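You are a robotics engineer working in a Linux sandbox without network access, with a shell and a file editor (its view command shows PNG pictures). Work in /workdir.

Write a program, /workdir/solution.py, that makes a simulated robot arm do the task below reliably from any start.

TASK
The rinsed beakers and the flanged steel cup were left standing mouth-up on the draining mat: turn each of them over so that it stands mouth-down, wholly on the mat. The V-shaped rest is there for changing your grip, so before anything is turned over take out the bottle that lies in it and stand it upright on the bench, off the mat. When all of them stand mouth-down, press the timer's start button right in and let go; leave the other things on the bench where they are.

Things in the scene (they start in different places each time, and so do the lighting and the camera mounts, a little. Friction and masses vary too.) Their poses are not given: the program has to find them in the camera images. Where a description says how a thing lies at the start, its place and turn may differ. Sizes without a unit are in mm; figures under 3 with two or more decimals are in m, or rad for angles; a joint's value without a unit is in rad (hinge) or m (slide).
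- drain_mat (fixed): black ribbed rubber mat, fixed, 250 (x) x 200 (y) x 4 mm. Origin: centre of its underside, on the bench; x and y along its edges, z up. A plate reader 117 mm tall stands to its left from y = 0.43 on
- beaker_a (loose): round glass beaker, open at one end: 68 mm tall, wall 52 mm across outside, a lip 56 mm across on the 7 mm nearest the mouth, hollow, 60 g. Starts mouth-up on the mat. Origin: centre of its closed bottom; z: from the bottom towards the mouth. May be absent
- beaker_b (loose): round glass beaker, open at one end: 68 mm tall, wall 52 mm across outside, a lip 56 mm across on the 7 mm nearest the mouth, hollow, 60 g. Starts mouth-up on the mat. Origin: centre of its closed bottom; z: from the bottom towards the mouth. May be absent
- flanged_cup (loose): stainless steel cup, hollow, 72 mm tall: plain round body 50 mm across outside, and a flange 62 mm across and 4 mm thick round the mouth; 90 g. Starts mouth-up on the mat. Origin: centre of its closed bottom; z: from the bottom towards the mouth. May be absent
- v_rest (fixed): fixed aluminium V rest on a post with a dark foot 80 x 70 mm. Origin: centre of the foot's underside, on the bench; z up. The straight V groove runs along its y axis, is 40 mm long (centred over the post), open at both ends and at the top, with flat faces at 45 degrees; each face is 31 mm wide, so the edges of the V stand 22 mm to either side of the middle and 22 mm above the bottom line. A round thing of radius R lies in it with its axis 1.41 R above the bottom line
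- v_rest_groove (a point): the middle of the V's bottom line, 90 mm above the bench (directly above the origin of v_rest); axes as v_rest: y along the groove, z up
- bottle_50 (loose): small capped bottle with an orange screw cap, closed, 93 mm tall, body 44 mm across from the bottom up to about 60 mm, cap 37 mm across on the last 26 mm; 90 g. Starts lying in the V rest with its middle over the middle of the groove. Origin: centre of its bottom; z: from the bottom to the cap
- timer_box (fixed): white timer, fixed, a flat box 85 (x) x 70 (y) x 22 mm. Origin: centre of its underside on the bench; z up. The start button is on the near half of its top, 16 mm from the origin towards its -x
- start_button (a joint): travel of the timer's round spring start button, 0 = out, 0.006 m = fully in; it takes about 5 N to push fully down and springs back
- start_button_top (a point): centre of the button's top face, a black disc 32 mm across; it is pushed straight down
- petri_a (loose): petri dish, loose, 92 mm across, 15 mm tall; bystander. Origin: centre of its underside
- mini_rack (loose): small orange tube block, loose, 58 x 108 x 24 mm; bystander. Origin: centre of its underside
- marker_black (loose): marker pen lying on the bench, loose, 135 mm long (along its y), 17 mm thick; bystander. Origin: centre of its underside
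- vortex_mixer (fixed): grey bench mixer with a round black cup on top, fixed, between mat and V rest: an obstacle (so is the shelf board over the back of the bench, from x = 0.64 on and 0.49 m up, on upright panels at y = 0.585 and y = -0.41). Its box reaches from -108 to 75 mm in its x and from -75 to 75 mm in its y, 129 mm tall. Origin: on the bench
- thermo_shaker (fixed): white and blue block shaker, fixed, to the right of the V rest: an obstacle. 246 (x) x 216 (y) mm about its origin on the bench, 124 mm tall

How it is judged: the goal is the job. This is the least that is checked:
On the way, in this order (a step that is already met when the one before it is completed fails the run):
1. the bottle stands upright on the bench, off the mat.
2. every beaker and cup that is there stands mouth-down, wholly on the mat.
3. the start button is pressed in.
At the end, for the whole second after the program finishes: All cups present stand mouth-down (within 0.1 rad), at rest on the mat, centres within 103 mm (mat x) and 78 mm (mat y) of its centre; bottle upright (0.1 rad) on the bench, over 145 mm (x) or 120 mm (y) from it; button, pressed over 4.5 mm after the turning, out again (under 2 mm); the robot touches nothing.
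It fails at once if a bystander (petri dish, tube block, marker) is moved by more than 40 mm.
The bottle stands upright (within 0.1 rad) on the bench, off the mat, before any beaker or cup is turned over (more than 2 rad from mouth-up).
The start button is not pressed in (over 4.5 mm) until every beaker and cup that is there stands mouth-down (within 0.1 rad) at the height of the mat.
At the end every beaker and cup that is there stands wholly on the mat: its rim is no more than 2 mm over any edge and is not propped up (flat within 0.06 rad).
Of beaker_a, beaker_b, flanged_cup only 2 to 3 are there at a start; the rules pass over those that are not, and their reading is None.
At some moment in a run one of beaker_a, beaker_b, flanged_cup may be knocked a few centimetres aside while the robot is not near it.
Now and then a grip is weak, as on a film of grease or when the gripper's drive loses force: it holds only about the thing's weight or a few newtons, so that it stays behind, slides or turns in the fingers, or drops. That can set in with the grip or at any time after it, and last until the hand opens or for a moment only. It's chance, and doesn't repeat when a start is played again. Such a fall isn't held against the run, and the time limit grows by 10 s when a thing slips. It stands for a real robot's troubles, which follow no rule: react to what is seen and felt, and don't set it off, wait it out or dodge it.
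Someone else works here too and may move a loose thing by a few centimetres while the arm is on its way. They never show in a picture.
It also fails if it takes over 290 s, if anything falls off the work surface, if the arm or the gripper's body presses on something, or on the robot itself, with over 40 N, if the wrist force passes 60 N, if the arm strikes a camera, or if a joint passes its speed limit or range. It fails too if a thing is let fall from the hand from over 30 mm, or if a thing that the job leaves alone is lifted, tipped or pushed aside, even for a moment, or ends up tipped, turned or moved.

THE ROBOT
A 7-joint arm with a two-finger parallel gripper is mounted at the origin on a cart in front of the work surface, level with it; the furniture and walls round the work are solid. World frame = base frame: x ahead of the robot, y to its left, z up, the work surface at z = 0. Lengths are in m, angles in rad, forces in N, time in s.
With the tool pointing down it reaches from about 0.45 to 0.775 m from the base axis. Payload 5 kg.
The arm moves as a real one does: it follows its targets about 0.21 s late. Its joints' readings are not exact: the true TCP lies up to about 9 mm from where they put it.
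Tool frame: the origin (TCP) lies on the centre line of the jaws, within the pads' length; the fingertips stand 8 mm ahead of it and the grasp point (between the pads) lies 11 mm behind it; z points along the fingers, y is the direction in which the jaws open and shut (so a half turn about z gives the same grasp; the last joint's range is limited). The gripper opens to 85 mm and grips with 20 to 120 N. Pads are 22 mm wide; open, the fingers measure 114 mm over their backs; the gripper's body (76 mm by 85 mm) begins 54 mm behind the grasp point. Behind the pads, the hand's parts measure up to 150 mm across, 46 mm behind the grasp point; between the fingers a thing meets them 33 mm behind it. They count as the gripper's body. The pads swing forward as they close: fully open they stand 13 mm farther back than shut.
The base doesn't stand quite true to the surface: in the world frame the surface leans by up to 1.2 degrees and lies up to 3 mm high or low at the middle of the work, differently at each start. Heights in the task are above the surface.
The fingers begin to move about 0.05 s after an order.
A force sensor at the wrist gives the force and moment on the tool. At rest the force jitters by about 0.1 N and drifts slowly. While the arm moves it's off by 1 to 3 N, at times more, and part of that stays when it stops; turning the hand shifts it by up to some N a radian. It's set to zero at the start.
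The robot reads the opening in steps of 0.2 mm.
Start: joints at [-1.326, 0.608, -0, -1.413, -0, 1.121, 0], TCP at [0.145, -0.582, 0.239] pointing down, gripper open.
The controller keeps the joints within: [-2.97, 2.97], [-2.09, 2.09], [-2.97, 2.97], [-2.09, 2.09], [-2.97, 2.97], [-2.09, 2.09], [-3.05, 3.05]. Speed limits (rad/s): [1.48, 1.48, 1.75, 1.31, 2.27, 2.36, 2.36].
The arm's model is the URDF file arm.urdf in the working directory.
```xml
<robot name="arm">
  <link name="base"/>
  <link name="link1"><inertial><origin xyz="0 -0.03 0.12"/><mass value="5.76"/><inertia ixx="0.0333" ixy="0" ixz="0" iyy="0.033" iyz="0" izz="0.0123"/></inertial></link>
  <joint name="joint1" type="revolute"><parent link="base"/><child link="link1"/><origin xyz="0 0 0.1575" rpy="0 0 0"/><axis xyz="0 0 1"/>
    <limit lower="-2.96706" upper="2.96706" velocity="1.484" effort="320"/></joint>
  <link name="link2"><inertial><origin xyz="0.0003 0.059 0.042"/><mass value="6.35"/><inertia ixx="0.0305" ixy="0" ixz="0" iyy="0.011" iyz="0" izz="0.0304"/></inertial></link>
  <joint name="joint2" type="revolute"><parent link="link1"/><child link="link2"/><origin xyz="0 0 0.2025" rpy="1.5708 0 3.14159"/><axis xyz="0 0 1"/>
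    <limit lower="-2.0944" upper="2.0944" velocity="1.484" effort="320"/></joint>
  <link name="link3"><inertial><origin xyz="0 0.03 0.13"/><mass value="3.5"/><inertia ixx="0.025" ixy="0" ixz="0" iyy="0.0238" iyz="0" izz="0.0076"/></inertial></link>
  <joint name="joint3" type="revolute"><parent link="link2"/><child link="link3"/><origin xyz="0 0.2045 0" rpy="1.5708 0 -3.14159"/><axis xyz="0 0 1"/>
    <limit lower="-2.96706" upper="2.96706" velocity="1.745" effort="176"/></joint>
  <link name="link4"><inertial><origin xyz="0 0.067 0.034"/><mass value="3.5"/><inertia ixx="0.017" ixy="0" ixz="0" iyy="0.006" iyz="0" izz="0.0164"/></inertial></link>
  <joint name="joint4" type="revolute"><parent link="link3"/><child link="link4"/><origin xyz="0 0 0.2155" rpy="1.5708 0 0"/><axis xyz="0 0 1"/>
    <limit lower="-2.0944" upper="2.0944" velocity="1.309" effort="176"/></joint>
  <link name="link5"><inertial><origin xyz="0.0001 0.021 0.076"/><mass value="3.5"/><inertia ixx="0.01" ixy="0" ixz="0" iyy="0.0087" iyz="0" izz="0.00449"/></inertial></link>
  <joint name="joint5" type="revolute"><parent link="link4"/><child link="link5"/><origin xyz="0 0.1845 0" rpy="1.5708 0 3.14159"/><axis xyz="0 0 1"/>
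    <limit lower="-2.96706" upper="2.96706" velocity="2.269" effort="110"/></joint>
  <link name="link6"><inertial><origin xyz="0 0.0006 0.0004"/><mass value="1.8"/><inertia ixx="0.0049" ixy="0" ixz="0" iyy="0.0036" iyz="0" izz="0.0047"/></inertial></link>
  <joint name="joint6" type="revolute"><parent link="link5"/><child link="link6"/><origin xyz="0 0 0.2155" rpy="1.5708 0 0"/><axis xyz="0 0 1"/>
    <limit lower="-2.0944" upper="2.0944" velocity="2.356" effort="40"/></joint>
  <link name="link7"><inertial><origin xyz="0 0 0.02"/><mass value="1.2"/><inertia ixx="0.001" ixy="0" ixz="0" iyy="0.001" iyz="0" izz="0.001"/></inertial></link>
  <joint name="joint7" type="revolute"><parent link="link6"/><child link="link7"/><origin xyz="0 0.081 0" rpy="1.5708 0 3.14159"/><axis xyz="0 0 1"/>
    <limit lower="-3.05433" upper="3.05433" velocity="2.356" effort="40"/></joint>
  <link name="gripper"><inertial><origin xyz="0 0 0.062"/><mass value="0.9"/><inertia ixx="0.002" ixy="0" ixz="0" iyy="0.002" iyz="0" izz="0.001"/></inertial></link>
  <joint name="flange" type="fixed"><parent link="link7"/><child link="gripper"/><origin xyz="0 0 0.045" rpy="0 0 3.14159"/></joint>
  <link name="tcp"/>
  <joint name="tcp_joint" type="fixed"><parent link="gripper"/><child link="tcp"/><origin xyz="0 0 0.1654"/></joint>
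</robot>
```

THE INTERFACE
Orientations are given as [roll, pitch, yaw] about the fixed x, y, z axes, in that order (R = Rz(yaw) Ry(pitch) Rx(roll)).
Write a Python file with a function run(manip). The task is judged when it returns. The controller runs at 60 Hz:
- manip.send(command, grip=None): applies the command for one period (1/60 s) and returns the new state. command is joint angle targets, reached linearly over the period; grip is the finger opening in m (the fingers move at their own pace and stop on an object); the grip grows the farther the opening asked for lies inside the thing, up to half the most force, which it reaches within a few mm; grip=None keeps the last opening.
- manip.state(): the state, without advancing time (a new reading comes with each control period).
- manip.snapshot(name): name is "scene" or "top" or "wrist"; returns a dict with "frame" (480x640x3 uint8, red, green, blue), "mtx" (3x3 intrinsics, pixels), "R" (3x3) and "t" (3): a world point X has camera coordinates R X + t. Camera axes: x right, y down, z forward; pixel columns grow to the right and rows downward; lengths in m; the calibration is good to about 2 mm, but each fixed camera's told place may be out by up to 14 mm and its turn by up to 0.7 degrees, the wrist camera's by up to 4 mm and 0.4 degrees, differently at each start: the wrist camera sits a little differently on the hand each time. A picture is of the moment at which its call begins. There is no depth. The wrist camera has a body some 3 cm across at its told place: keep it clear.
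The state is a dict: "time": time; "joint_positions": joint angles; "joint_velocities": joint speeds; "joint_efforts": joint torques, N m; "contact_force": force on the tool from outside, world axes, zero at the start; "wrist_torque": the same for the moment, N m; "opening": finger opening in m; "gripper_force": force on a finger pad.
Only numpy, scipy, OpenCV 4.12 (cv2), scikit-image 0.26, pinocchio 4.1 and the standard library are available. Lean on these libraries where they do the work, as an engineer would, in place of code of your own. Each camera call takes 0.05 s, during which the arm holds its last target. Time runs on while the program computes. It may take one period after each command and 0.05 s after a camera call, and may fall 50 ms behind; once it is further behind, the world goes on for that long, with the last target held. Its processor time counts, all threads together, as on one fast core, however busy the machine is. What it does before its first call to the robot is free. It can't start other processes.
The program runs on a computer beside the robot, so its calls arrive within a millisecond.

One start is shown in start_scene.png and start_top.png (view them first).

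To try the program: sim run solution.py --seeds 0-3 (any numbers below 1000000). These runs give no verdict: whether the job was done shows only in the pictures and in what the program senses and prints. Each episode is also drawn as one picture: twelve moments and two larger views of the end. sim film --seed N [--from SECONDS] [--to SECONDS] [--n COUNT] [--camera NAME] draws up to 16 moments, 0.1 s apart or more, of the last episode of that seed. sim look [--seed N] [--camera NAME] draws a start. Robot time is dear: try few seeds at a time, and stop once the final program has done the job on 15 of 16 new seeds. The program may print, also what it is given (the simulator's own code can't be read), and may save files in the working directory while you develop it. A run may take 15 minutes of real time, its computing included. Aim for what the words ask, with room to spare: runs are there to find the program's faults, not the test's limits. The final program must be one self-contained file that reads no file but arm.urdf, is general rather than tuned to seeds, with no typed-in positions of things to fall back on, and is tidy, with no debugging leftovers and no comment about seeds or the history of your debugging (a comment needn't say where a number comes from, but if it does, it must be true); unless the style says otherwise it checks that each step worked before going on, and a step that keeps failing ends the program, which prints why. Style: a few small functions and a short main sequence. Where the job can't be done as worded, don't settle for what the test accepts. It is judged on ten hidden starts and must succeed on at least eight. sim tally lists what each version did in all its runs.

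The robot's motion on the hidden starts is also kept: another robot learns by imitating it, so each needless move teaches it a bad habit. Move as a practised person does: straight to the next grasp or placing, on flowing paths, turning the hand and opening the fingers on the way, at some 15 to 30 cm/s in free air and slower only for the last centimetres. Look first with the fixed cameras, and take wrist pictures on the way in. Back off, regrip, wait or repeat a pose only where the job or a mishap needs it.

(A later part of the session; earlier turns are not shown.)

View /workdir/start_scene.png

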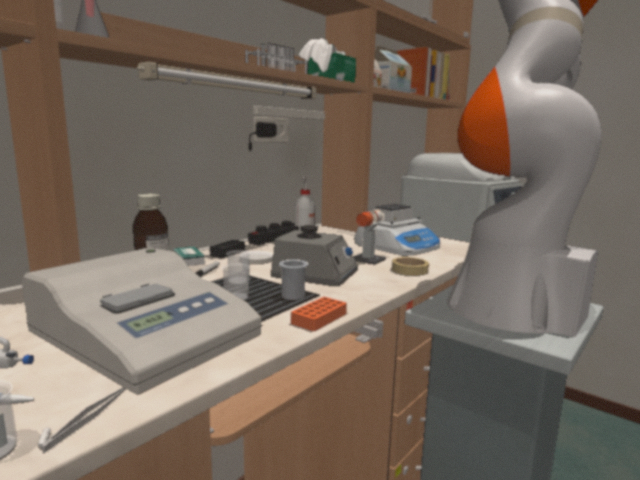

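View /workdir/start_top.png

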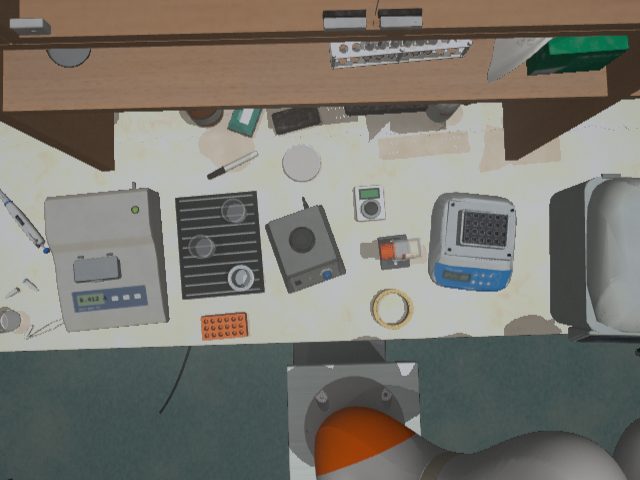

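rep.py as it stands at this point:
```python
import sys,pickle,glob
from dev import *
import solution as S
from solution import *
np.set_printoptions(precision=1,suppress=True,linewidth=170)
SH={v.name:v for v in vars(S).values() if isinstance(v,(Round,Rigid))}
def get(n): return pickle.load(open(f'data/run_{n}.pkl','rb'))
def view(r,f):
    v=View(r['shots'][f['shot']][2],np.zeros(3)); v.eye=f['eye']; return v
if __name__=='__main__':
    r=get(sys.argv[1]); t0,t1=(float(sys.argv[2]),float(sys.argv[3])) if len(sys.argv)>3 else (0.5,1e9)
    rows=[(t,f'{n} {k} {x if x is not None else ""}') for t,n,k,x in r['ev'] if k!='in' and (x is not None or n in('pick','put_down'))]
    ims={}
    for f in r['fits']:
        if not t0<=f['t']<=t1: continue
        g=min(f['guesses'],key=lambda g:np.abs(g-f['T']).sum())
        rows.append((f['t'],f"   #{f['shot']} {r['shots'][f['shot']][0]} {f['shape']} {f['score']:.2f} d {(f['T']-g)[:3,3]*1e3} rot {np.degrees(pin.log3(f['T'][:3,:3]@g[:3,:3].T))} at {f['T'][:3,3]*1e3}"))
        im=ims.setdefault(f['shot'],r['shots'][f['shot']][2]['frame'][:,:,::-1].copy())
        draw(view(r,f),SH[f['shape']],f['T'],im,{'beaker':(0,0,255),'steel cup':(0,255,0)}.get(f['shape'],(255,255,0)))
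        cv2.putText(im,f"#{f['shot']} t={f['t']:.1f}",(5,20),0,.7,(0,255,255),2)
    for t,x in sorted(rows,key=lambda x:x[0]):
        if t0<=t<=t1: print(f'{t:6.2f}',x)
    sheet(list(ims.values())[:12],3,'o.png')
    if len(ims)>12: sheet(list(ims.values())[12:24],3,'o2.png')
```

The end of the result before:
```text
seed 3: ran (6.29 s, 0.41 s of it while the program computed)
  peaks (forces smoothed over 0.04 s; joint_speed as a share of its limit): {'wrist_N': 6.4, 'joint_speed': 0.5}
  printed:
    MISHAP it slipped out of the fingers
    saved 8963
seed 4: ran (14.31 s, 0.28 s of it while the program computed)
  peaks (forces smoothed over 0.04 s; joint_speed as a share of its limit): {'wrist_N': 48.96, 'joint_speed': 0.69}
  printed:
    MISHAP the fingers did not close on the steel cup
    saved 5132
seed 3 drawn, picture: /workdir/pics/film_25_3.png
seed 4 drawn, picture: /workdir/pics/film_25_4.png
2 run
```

```bash
cd /workdir; cat > tr.py <<'E'
from rep import *
r=get(sys.argv[1]); t0,t1=map(float,sys.argv[2:4]); k=int(sys.argv[4]) if len(sys.argv)>4 else 2
for q,g,s in [x for x in r['log'] if t0<=x[2]['time']<=t1][::k]:
    print(f"{s['time']:.2f} cmd",fk(q)[:3,3]*1e3,'act',fk(s['joint_positions'])[:3,3]*1e3,'F',s['contact_force'],f"g {g*1e3:.0f} o {s['opening']*1e3:.1f} gf {s['gripper_force']:.0f}")
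E
python rep.py 8963; cp o.png o2.png; python tr.py 8963 4 6.3 3; python rep.py 5132; python tr.py 5132 8 9.7; python tr.py 5132 12.5 14.5 3
```

View /workdir/o.png

View /workdir/o2.png

```text
  3.41    #2 wrist V rest 0.59 d [3.1 4.7 1.2] rot [ 0.  -0.  -0.3] at [440.6 -55.2   1.2]
  3.41    #2 wrist bottle 0.66 d [-0.8  4.9  4.7] rot [ 0. -0.  0.] at [439.8 -50.3 127. ]
  4.47 pick out 
  4.84 travel MISHAP it slipped out of the fingers
  4.84 put_down MISHAP it slipped out of the fingers
4.01 cmd [440.5 -14.5 128.2] act [441.7  -7.1 147.4] F [-0.5 -1.4  0.2] g 59 o 59.0 gf 0
4.06 cmd [440.4 -15.3 126.4] act [441.4  -9.1 142.1] F [-0.5 -1.8  0.2] g 59 o 59.0 gf 0
4.11 cmd [440.3 -15.4 126.2] act [441.1 -10.9 137.7] F [-0.6 -0.9 -0.2] g 59 o 59.0 gf 0
4.16 cmd [440.3 -15.4 126.2] act [440.9 -12.3 134. ] F [-0.2 -1.  -0.9] g 59 o 59.0 gf 0
4.21 cmd [440.3 -15.4 126.2] act [440.7 -13.4 131.4] F [-0.1 -0.8 -0.6] g 59 o 59.0 gf 0
4.26 cmd [440.3 -15.4 126.2] act [440.5 -14.2 129.5] F [-0.6 -1.  -0.3] g 27 o 59.0 gf 0
4.31 cmd [440.3 -15.4 126.2] act [440.5 -14.6 128.3] F [-0.7 -1.1 -0.1] g 27 o 53.1 gf 0
4.36 cmd [440.3 -15.4 126.2] act [440.4 -14.9 127.6] F [-0.8 -1.3 -0.1] g 27 o 45.8 gf 0
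4.41 cmd [440.3 -15.4 126.2] act [440.4 -15.1 127.1] F [-0.9 -0.6 -0. ] g 27 o 38.2 gf 0
4.46 cmd [440.3 -15.4 126.2] act [440.4 -15.1 126.8] F [-1.7  2.4  4.1] g 27 o 34.4 gf 59
4.51 cmd [440.5 -14.5 128.3] act [440.4 -15.1 126.6] F [-2.1  4.   5.6] g 27 o 34.4 gf 59
4.56 cmd [440.7 -12.7 132.3] act [440.4 -15.1 126.6] F [-1.8  2.3  3.7] g 27 o 34.4 gf 59
4.61 cmd [441.1 -10.3 137.6] act [440.4 -15.  127.2] F [ 0.2 -2.2 -0.6] g 27 o 34.4 gf 60
4.66 cmd [441.5  -7.3 144.2] act [440.5 -14.3 128.9] F [-0.8 -1.  -1.7] g 27 o 34.4 gf 60
4.71 cmd [442.   -3.8 152.1] act [440.7 -13.  131.6] F [-0.4 -0.9 -2. ] g 27 o 34.4 gf 60
4.76 cmd [442.6   0.4 161.2] act [441.  -11.2 135.7] F [-1.  -0.9 -2.5] g 27 o 34.4 gf 60
4.81 cmd [443.2   5.1 171.7] act [441.3  -8.9 140.9] F [-1.  -0.9  1.6] g 27 o 33.9 gf 53
  3.21    #2 wrist V rest 0.60 d [ 13.1 -16.2   8.3] rot [0.  0.  0.2] at [ 482.5 -108.5    8.3]
  3.21    #2 wrist bottle 0.66 d [ 2.4 10.   3.4] rot [ 0.  0. -0.] at [484.9 -98.5 132.8]
  4.29 pick out 
  6.99 check_grip out True
  6.99    #3 wrist bottle 0.58 d [ 1.1 -2.1  1.3] rot [-0.6 -0.7 -0. ] at [ 652.3 -308.9  137.2]
  8.64 press_down out 0.011228649660661727
  8.93 put_down out 
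  8.93    #4 wrist bottle 0.61 d [ 1.  -0.4  1.1] rot [0. 0. 0.] at [ 694.1 -346.7   58.7]
 11.84    #5 wrist mat 0.15 d [14.7  9.4 -9.1] rot [0.  0.  0.9] at [493.5 313.   -0.8]
 11.84    #5 wrist beaker 0.50 d [-0.6 13.2 -8. ] rot [0. 0. 0.] at [562.4 262.6  40.3]
 11.84    #5 wrist steel cup 0.71 d [ 1.2 11.5 -6.3] rot [0. 0. 0.] at [564.1 260.9  41.9]
 12.86 pick MISHAP the fingers did not close on the steel cup
8.01 cmd [ 693.7 -346.7   98.6] act [ 693.4 -346.4  101.9] F [ 0.1  0.3 -0.6] g 27 o 34.4 gf 60
8.04 cmd [ 693.7 -346.7   98.1] act [ 693.4 -346.5  101.3] F [ 0.2  0.1 -0.7] g 27 o 34.4 gf 60
8.07 cmd [ 693.7 -346.7   97.6] act [ 693.5 -346.5  100.8] F [ 0.1 -0.2 -1. ] g 27 o 34.4 gf 60
8.11 cmd [ 693.7 -346.7   97.1] act [ 693.6 -346.6  100.2] F [-0.1 -0.  -0.8] g 27 o 34.4 gf 60
8.14 cmd [ 693.7 -346.7   96.6] act [ 693.6 -346.6   99.7] F [ 0.2 -0.3 -0.4] g 27 o 34.4 gf 60
8.18 cmd [ 693.7 -346.7   96.1] act [ 693.6 -346.6   99.2] F [-0.1 -0.3 -0.7] g 27 o 34.4 gf 60
8.21 cmd [ 693.7 -346.7   95.6] act [ 693.6 -346.7   98.6] F [ 0.4 -0.1 -0.7] g 27 o 34.4 gf 60
8.24 cmd [ 693.7 -346.7   95.1] act [ 693.7 -346.7   98.2] F [ 0.3  0.  -0.5] g 27 o 34.4 gf 60
8.28 cmd [ 693.7 -346.7   94.6] act [ 693.6 -346.7   97.6] F [ 0.2  0.3 -0.6] g 27 o 34.4 gf 60
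8.31 cmd [ 693.7 -346.7   94.1] act [ 693.6 -346.7   97.1] F [ 0.5  0.2 -0.5] g 27 o 34.4 gf 60
8.34 cmd [ 693.7 -346.7   93.6] act [ 693.7 -346.7   96.6] F [-0.1  0.2 -0.7] g 27 o 34.4 gf 60
8.38 cmd [ 693.7 -346.7   93.1] act [ 693.7 -346.7   96.1] F [-0.1  0.2 -0.8] g 27 o 34.4 gf 60
8.41 cmd [ 693.7 -346.7   92.6] act [ 693.7 -346.7   95.6] F [-0.4  0.  -0.6] g 27 o 34.4 gf 60
8.44 cmd [ 693.7 -346.7   92.1] act [ 693.6 -346.7   95.1] F [-0.1  0.3 -0.6] g 27 o 34.4 gf 60
8.47 cmd [ 693.7 -346.7   91.6] act [ 693.7 -346.7   94.6] F [-0.   0.2 -0.6] g 27 o 34.4 gf 60
8.51 cmd [ 693.7 -346.7   91.1] act [ 693.7 -346.7   94.1] F [-0.4  0.2 -0.8] g 27 o 34.4 gf 60
8.54 cmd [ 693.7 -346.7   90.6] act [ 693.7 -346.8   93.7] F [-0.4  0.1 -0.6] g 27 o 34.4 gf 60
8.57 cmd [ 693.7 -346.7   90.1] act [ 693.7 -346.6   93.1] F [-0.2 -0.1 -0.9] g 27 o 34.4 gf 60
8.61 cmd [ 693.7 -346.7   89.6] act [ 693.7 -346.7   92.6] F [ 0.1 -0.3 -0.8] g 27 o 34.4 gf 60
8.64 cmd [ 693.7 -346.8   92.4] act [ 693.8 -346.8   92.3] F [-0.3  1.4  9.3] g 27 o 34.4 gf 60
8.68 cmd [ 693.7 -346.8   92.4] act [ 694.1 -347.    92.3] F [-1.   2.1 14.1] g 59 o 34.4 gf 61
8.71 cmd [ 693.7 -346.8   92.4] act [ 694.1 -347.1   92.2] F [-0.2  1.4  5. ] g 59 o 36.0 gf 22
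8.74 cmd [ 693.7 -346.8   92.4] act [ 693.9 -346.9   91.8] F [-0.2  0.2 -0.6] g 59 o 40.3 gf 0
8.78 cmd [ 693.7 -346.8   92.4] act [ 693.8 -346.7   91.7] F [0.1 0.2 0.1] g 59 o 45.3 gf 0
8.81 cmd [ 693.7 -346.8   92.4] act [ 693.7 -346.7   91.7] F [-0.1 -0.1  0.2] g 59 o 50.2 gf 0
8.84 cmd [ 693.7 -346.8   92.4] act [ 693.7 -346.7   91.9] F [-0.   0.1  0.2] g 59 o 55.0 gf 0
8.88 cmd [ 693.7 -346.8   92.4] act [ 693.7 -346.8   92. ] F [ 0.1 -0.2  0.2] g 59 o 58.5 gf 0
8.91 cmd [ 693.7 -346.8   92.4] act [ 693.7 -346.8   92.1] F [0.2 0.1 0.3] g 59 o 59.0 gf 0
8.99 cmd [ 693.2 -346.3   93.3] act [ 693.7 -346.8   92.3] F [ 0.1 -0.   0.2] g 72 o 59.0 gf 0
9.03 cmd [ 692.1 -345.5   95.3] act [ 693.7 -346.7   92.3] F [0.1 0.  0.1] g 72 o 59.0 gf 0
9.06 cmd [ 690.8 -344.3   97.8] act [ 693.7 -346.7   92.4] F [ 0.3 -0.1  0.1] g 72 o 62.5 gf 0
9.09 cmd [ 689.2 -343.   100.8] act [ 693.4 -346.5   92.7] F [ 0.6 -0.4 -0.1] g 72 o 67.1 gf 0
9.12 cmd [ 687.3 -341.4  104.3] act [ 693.  -346.2   93.4] F [ 0.3 -0.7 -0.2] g 72 o 71.3 gf 0
9.16 cmd [ 685.2 -339.6  108.3] act [ 692.4 -345.7   94.5] F [ 0.5 -0.4 -0.3] g 72 o 72.0 gf 0
9.19 cmd [ 682.8 -337.6  112.8] act [ 691.6 -345.    96. ] F [ 0.  -0.3 -0.6] g 72 o 72.0 gf 0
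9.22 cmd [ 680.1 -335.3  117.8] act [ 690.5 -344.1   98.1] F [ 1.3 -1.1 -0.8] g 72 o 72.0 gf 0
9.26 cmd [ 677.1 -332.9  123.3] act [ 689.2 -343.   100.6] F [ 1.2 -0.9 -0.7] g 72 o 72.0 gf 0
9.29 cmd [ 673.9 -330.2  129.3] act [ 687.6 -341.7  103.6] F [ 1.5 -0.4 -0.9] g 72 o 72.0 gf 0
9.32 cmd [ 670.4 -327.2  135.9] act [ 685.8 -340.2  107.1] F [ 0.7 -0.2 -0.1] g 72 o 72.0 gf 0
9.36 cmd [ 666.9 -323.5  142.7] act [ 683.7 -338.4  111.1] F [ 1.3 -0.5 -0.1] g 72 o 72.0 gf 0
9.39 cmd [ 664.5 -316.7  147.8] act [ 681.4 -336.4  115.7] F [ 0.9 -0.2 -0.9] g 72 o 72.0 gf 0
9.43 cmd [ 663.4 -308.7  150.8] act [ 678.9 -334.1  120.7] F [ 0.5 -0.3 -0.5] g 72 o 72.0 gf 0
9.46 cmd [ 663.  -300.4  152.6] act [ 676.2 -331.4  126. ] F [-0.3 -1.8  1. ] g 72 o 72.0 gf 0
9.49 cmd [ 663.  -291.9  153.6] act [ 673.7 -327.8  131.2] F [-0.2 -1.9  1.1] g 72 o 72.0 gf 0
9.53 cmd [ 663.4 -283.2  154. ] act [ 671.7 -323.3  136. ] F [-0.2 -2.5  1.6] g 72 o 72.0 gf 0
9.56 cmd [ 664.1 -274.4  154.1] act [ 670.1 -317.9  140.2] F [-0.5 -2.6  2.5] g 72 o 72.0 gf 0
9.59 cmd [ 664.9 -265.5  153.9] act [ 669.  -311.7  143.7] F [-1.5 -1.9  2.5] g 72 o 72.0 gf 0
9.62 cmd [ 665.8 -256.6  153.4] act [ 668.3 -304.9  146.5] F [-0.2 -1.2  1.8] g 72 o 72.0 gf 0
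9.66 cmd [ 666.9 -247.7  152.7] act [ 668.  -297.5  148.7] F [-0.8 -1.7  2. ] g 72 o 72.0 gf 0
9.69 cmd [ 667.9 -238.7  152. ] act [ 668.  -289.9  150.3] F [-0.4 -1.4  1.8] g 72 o 72.0 gf 0
12.51 cmd [564.  261.5  44.9] act [561.5 269.9  62. ] F [-0.1 -0.2 -0.3] g 72 o 72.0 gf 0
12.56 cmd [564.1 260.9  43.9] act [562.2 267.5  57.1] F [-0.2  0.3 -0.8] g 72 o 72.0 gf 0
12.61 cmd [564.1 260.9  43.9] act [562.8 265.5  53.1] F [ 0.3  1.  -0.8] g 72 o 72.0 gf 0
12.66 cmd [564.1 260.9  43.9] act [563.2 264.   50.1] F [ 0.2  0.6 -0.4] g 72 o 72.0 gf 0
12.71 cmd [564.1 260.9  43.9] act [563.5 262.9  47.9] F [-0.1  0.6 -0.6] g 40 o 72.0 gf 0
12.76 cmd [564.1 260.9  43.9] act [563.7 262.2  46.5] F [-0.3  0.7 -0.1] g 40 o 68.5 gf 0
12.81 cmd [564.1 260.9  43.9] act [563.9 261.7  45.6] F [0.2 7.3 8.7] g 40 o 61.6 gf 12
12.86 cmd [564.1 260.9  43.9] act [563.9 261.7  45.8] F [-11.3  10.3  28. ] g 40 o 59.9 gf 58
```

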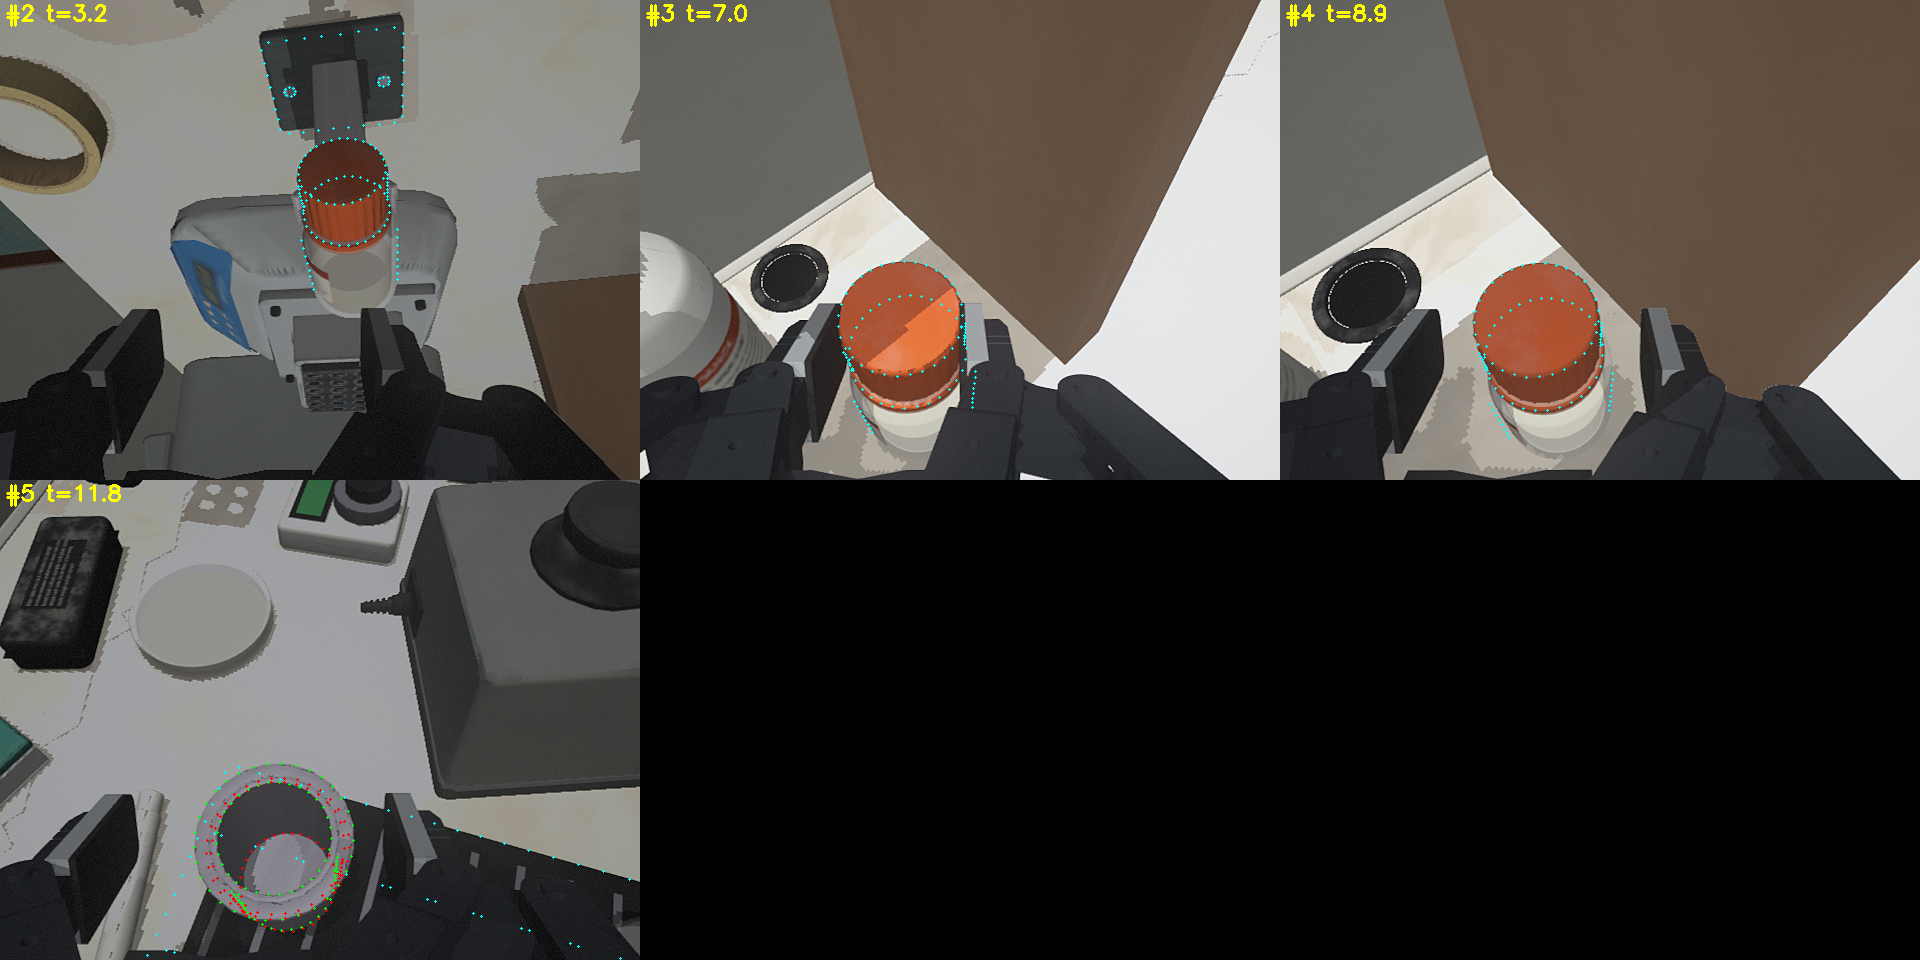

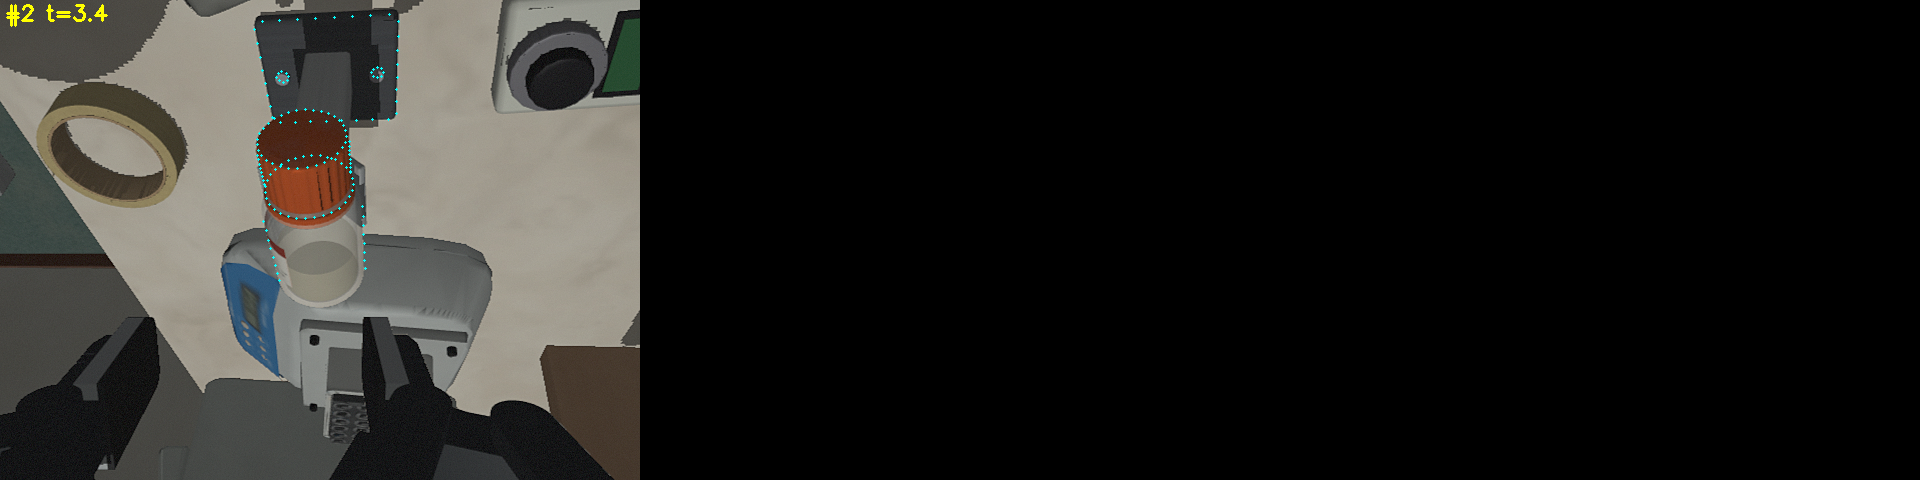

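```bash
cd /workdir; cat > v.py <<'E'
from rep import *
r=get('5132'); ims=[]
n,st,d=r['shots'][-1]; T=fk(st['joint_positions'])
f=r['fits'][0]; T0=f['guesses'][0]; mount=(T0-f['T'])[:3,3]@T0[:3,:3]; print(mount*1e3,f['score'])
v=View(d,T[:3,:3]@mount); g=r['fits'][-1]['T']
s,P=v.fit(STEEL,[g],spans(.01,.01,.01)); print(s,(P-g)[:3,3]*1e3,(inv(T)@P)[:3,3]*1e3,(inv(T)@g)[:3,3]*1e3,st)
im=cv2.resize(d['frame'][:,:,::-1],None,fx=2,fy=2); im=(255*(im/255)**.6).astype(np.uint8); draw(v,STEEL,P,im,k=2)
a=cv2.resize(r['shots'][-3][2]['frame'][130:250,180:300,::-1],(480,480),interpolation=cv2.INTER_CUBIC)
b=cv2.resize(r['shots'][-2][2]['frame'][190:310,180:300,::-1],(480,480),interpolation=cv2.INTER_CUBIC)
cv2.imwrite('o.png',np.hstack([im,np.vstack([a,b])]))
E
python v.py; sim film --seed 3 --from 4.2 --to 5.7 --n 12 --camera wrist
```

View /workdir/o.png

```text
[-1.2 -0.3 -4.3] 0.7604437227356419
0.6235712444858158 [ 1.  -0.1  1.2] [-1.  -0.9  2.7] [-2.1 -0.   3.3] {'time': 12.9583, 'joint_positions': array([ 0.7,  1.2,  0. , -1.1, -0.7,  1.3,  2.4]), 'joint_velocities': array([ 0.,  0., -0., -0., -0.,  0.,  0.]), 'joint_efforts': array([-11.6, -53.4,  -5.9,  12.7,  -1.1,  -4. ,  -0.1]), 'contact_force': array([-15. ,  14. ,  37.6]), 'wrist_torque': array([-2.7,  0.9, -1.7]), 'gripper_force': 58.78827821026789, 'opening': 0.059858}
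picture: /workdir/pics/part_0_3.png
```

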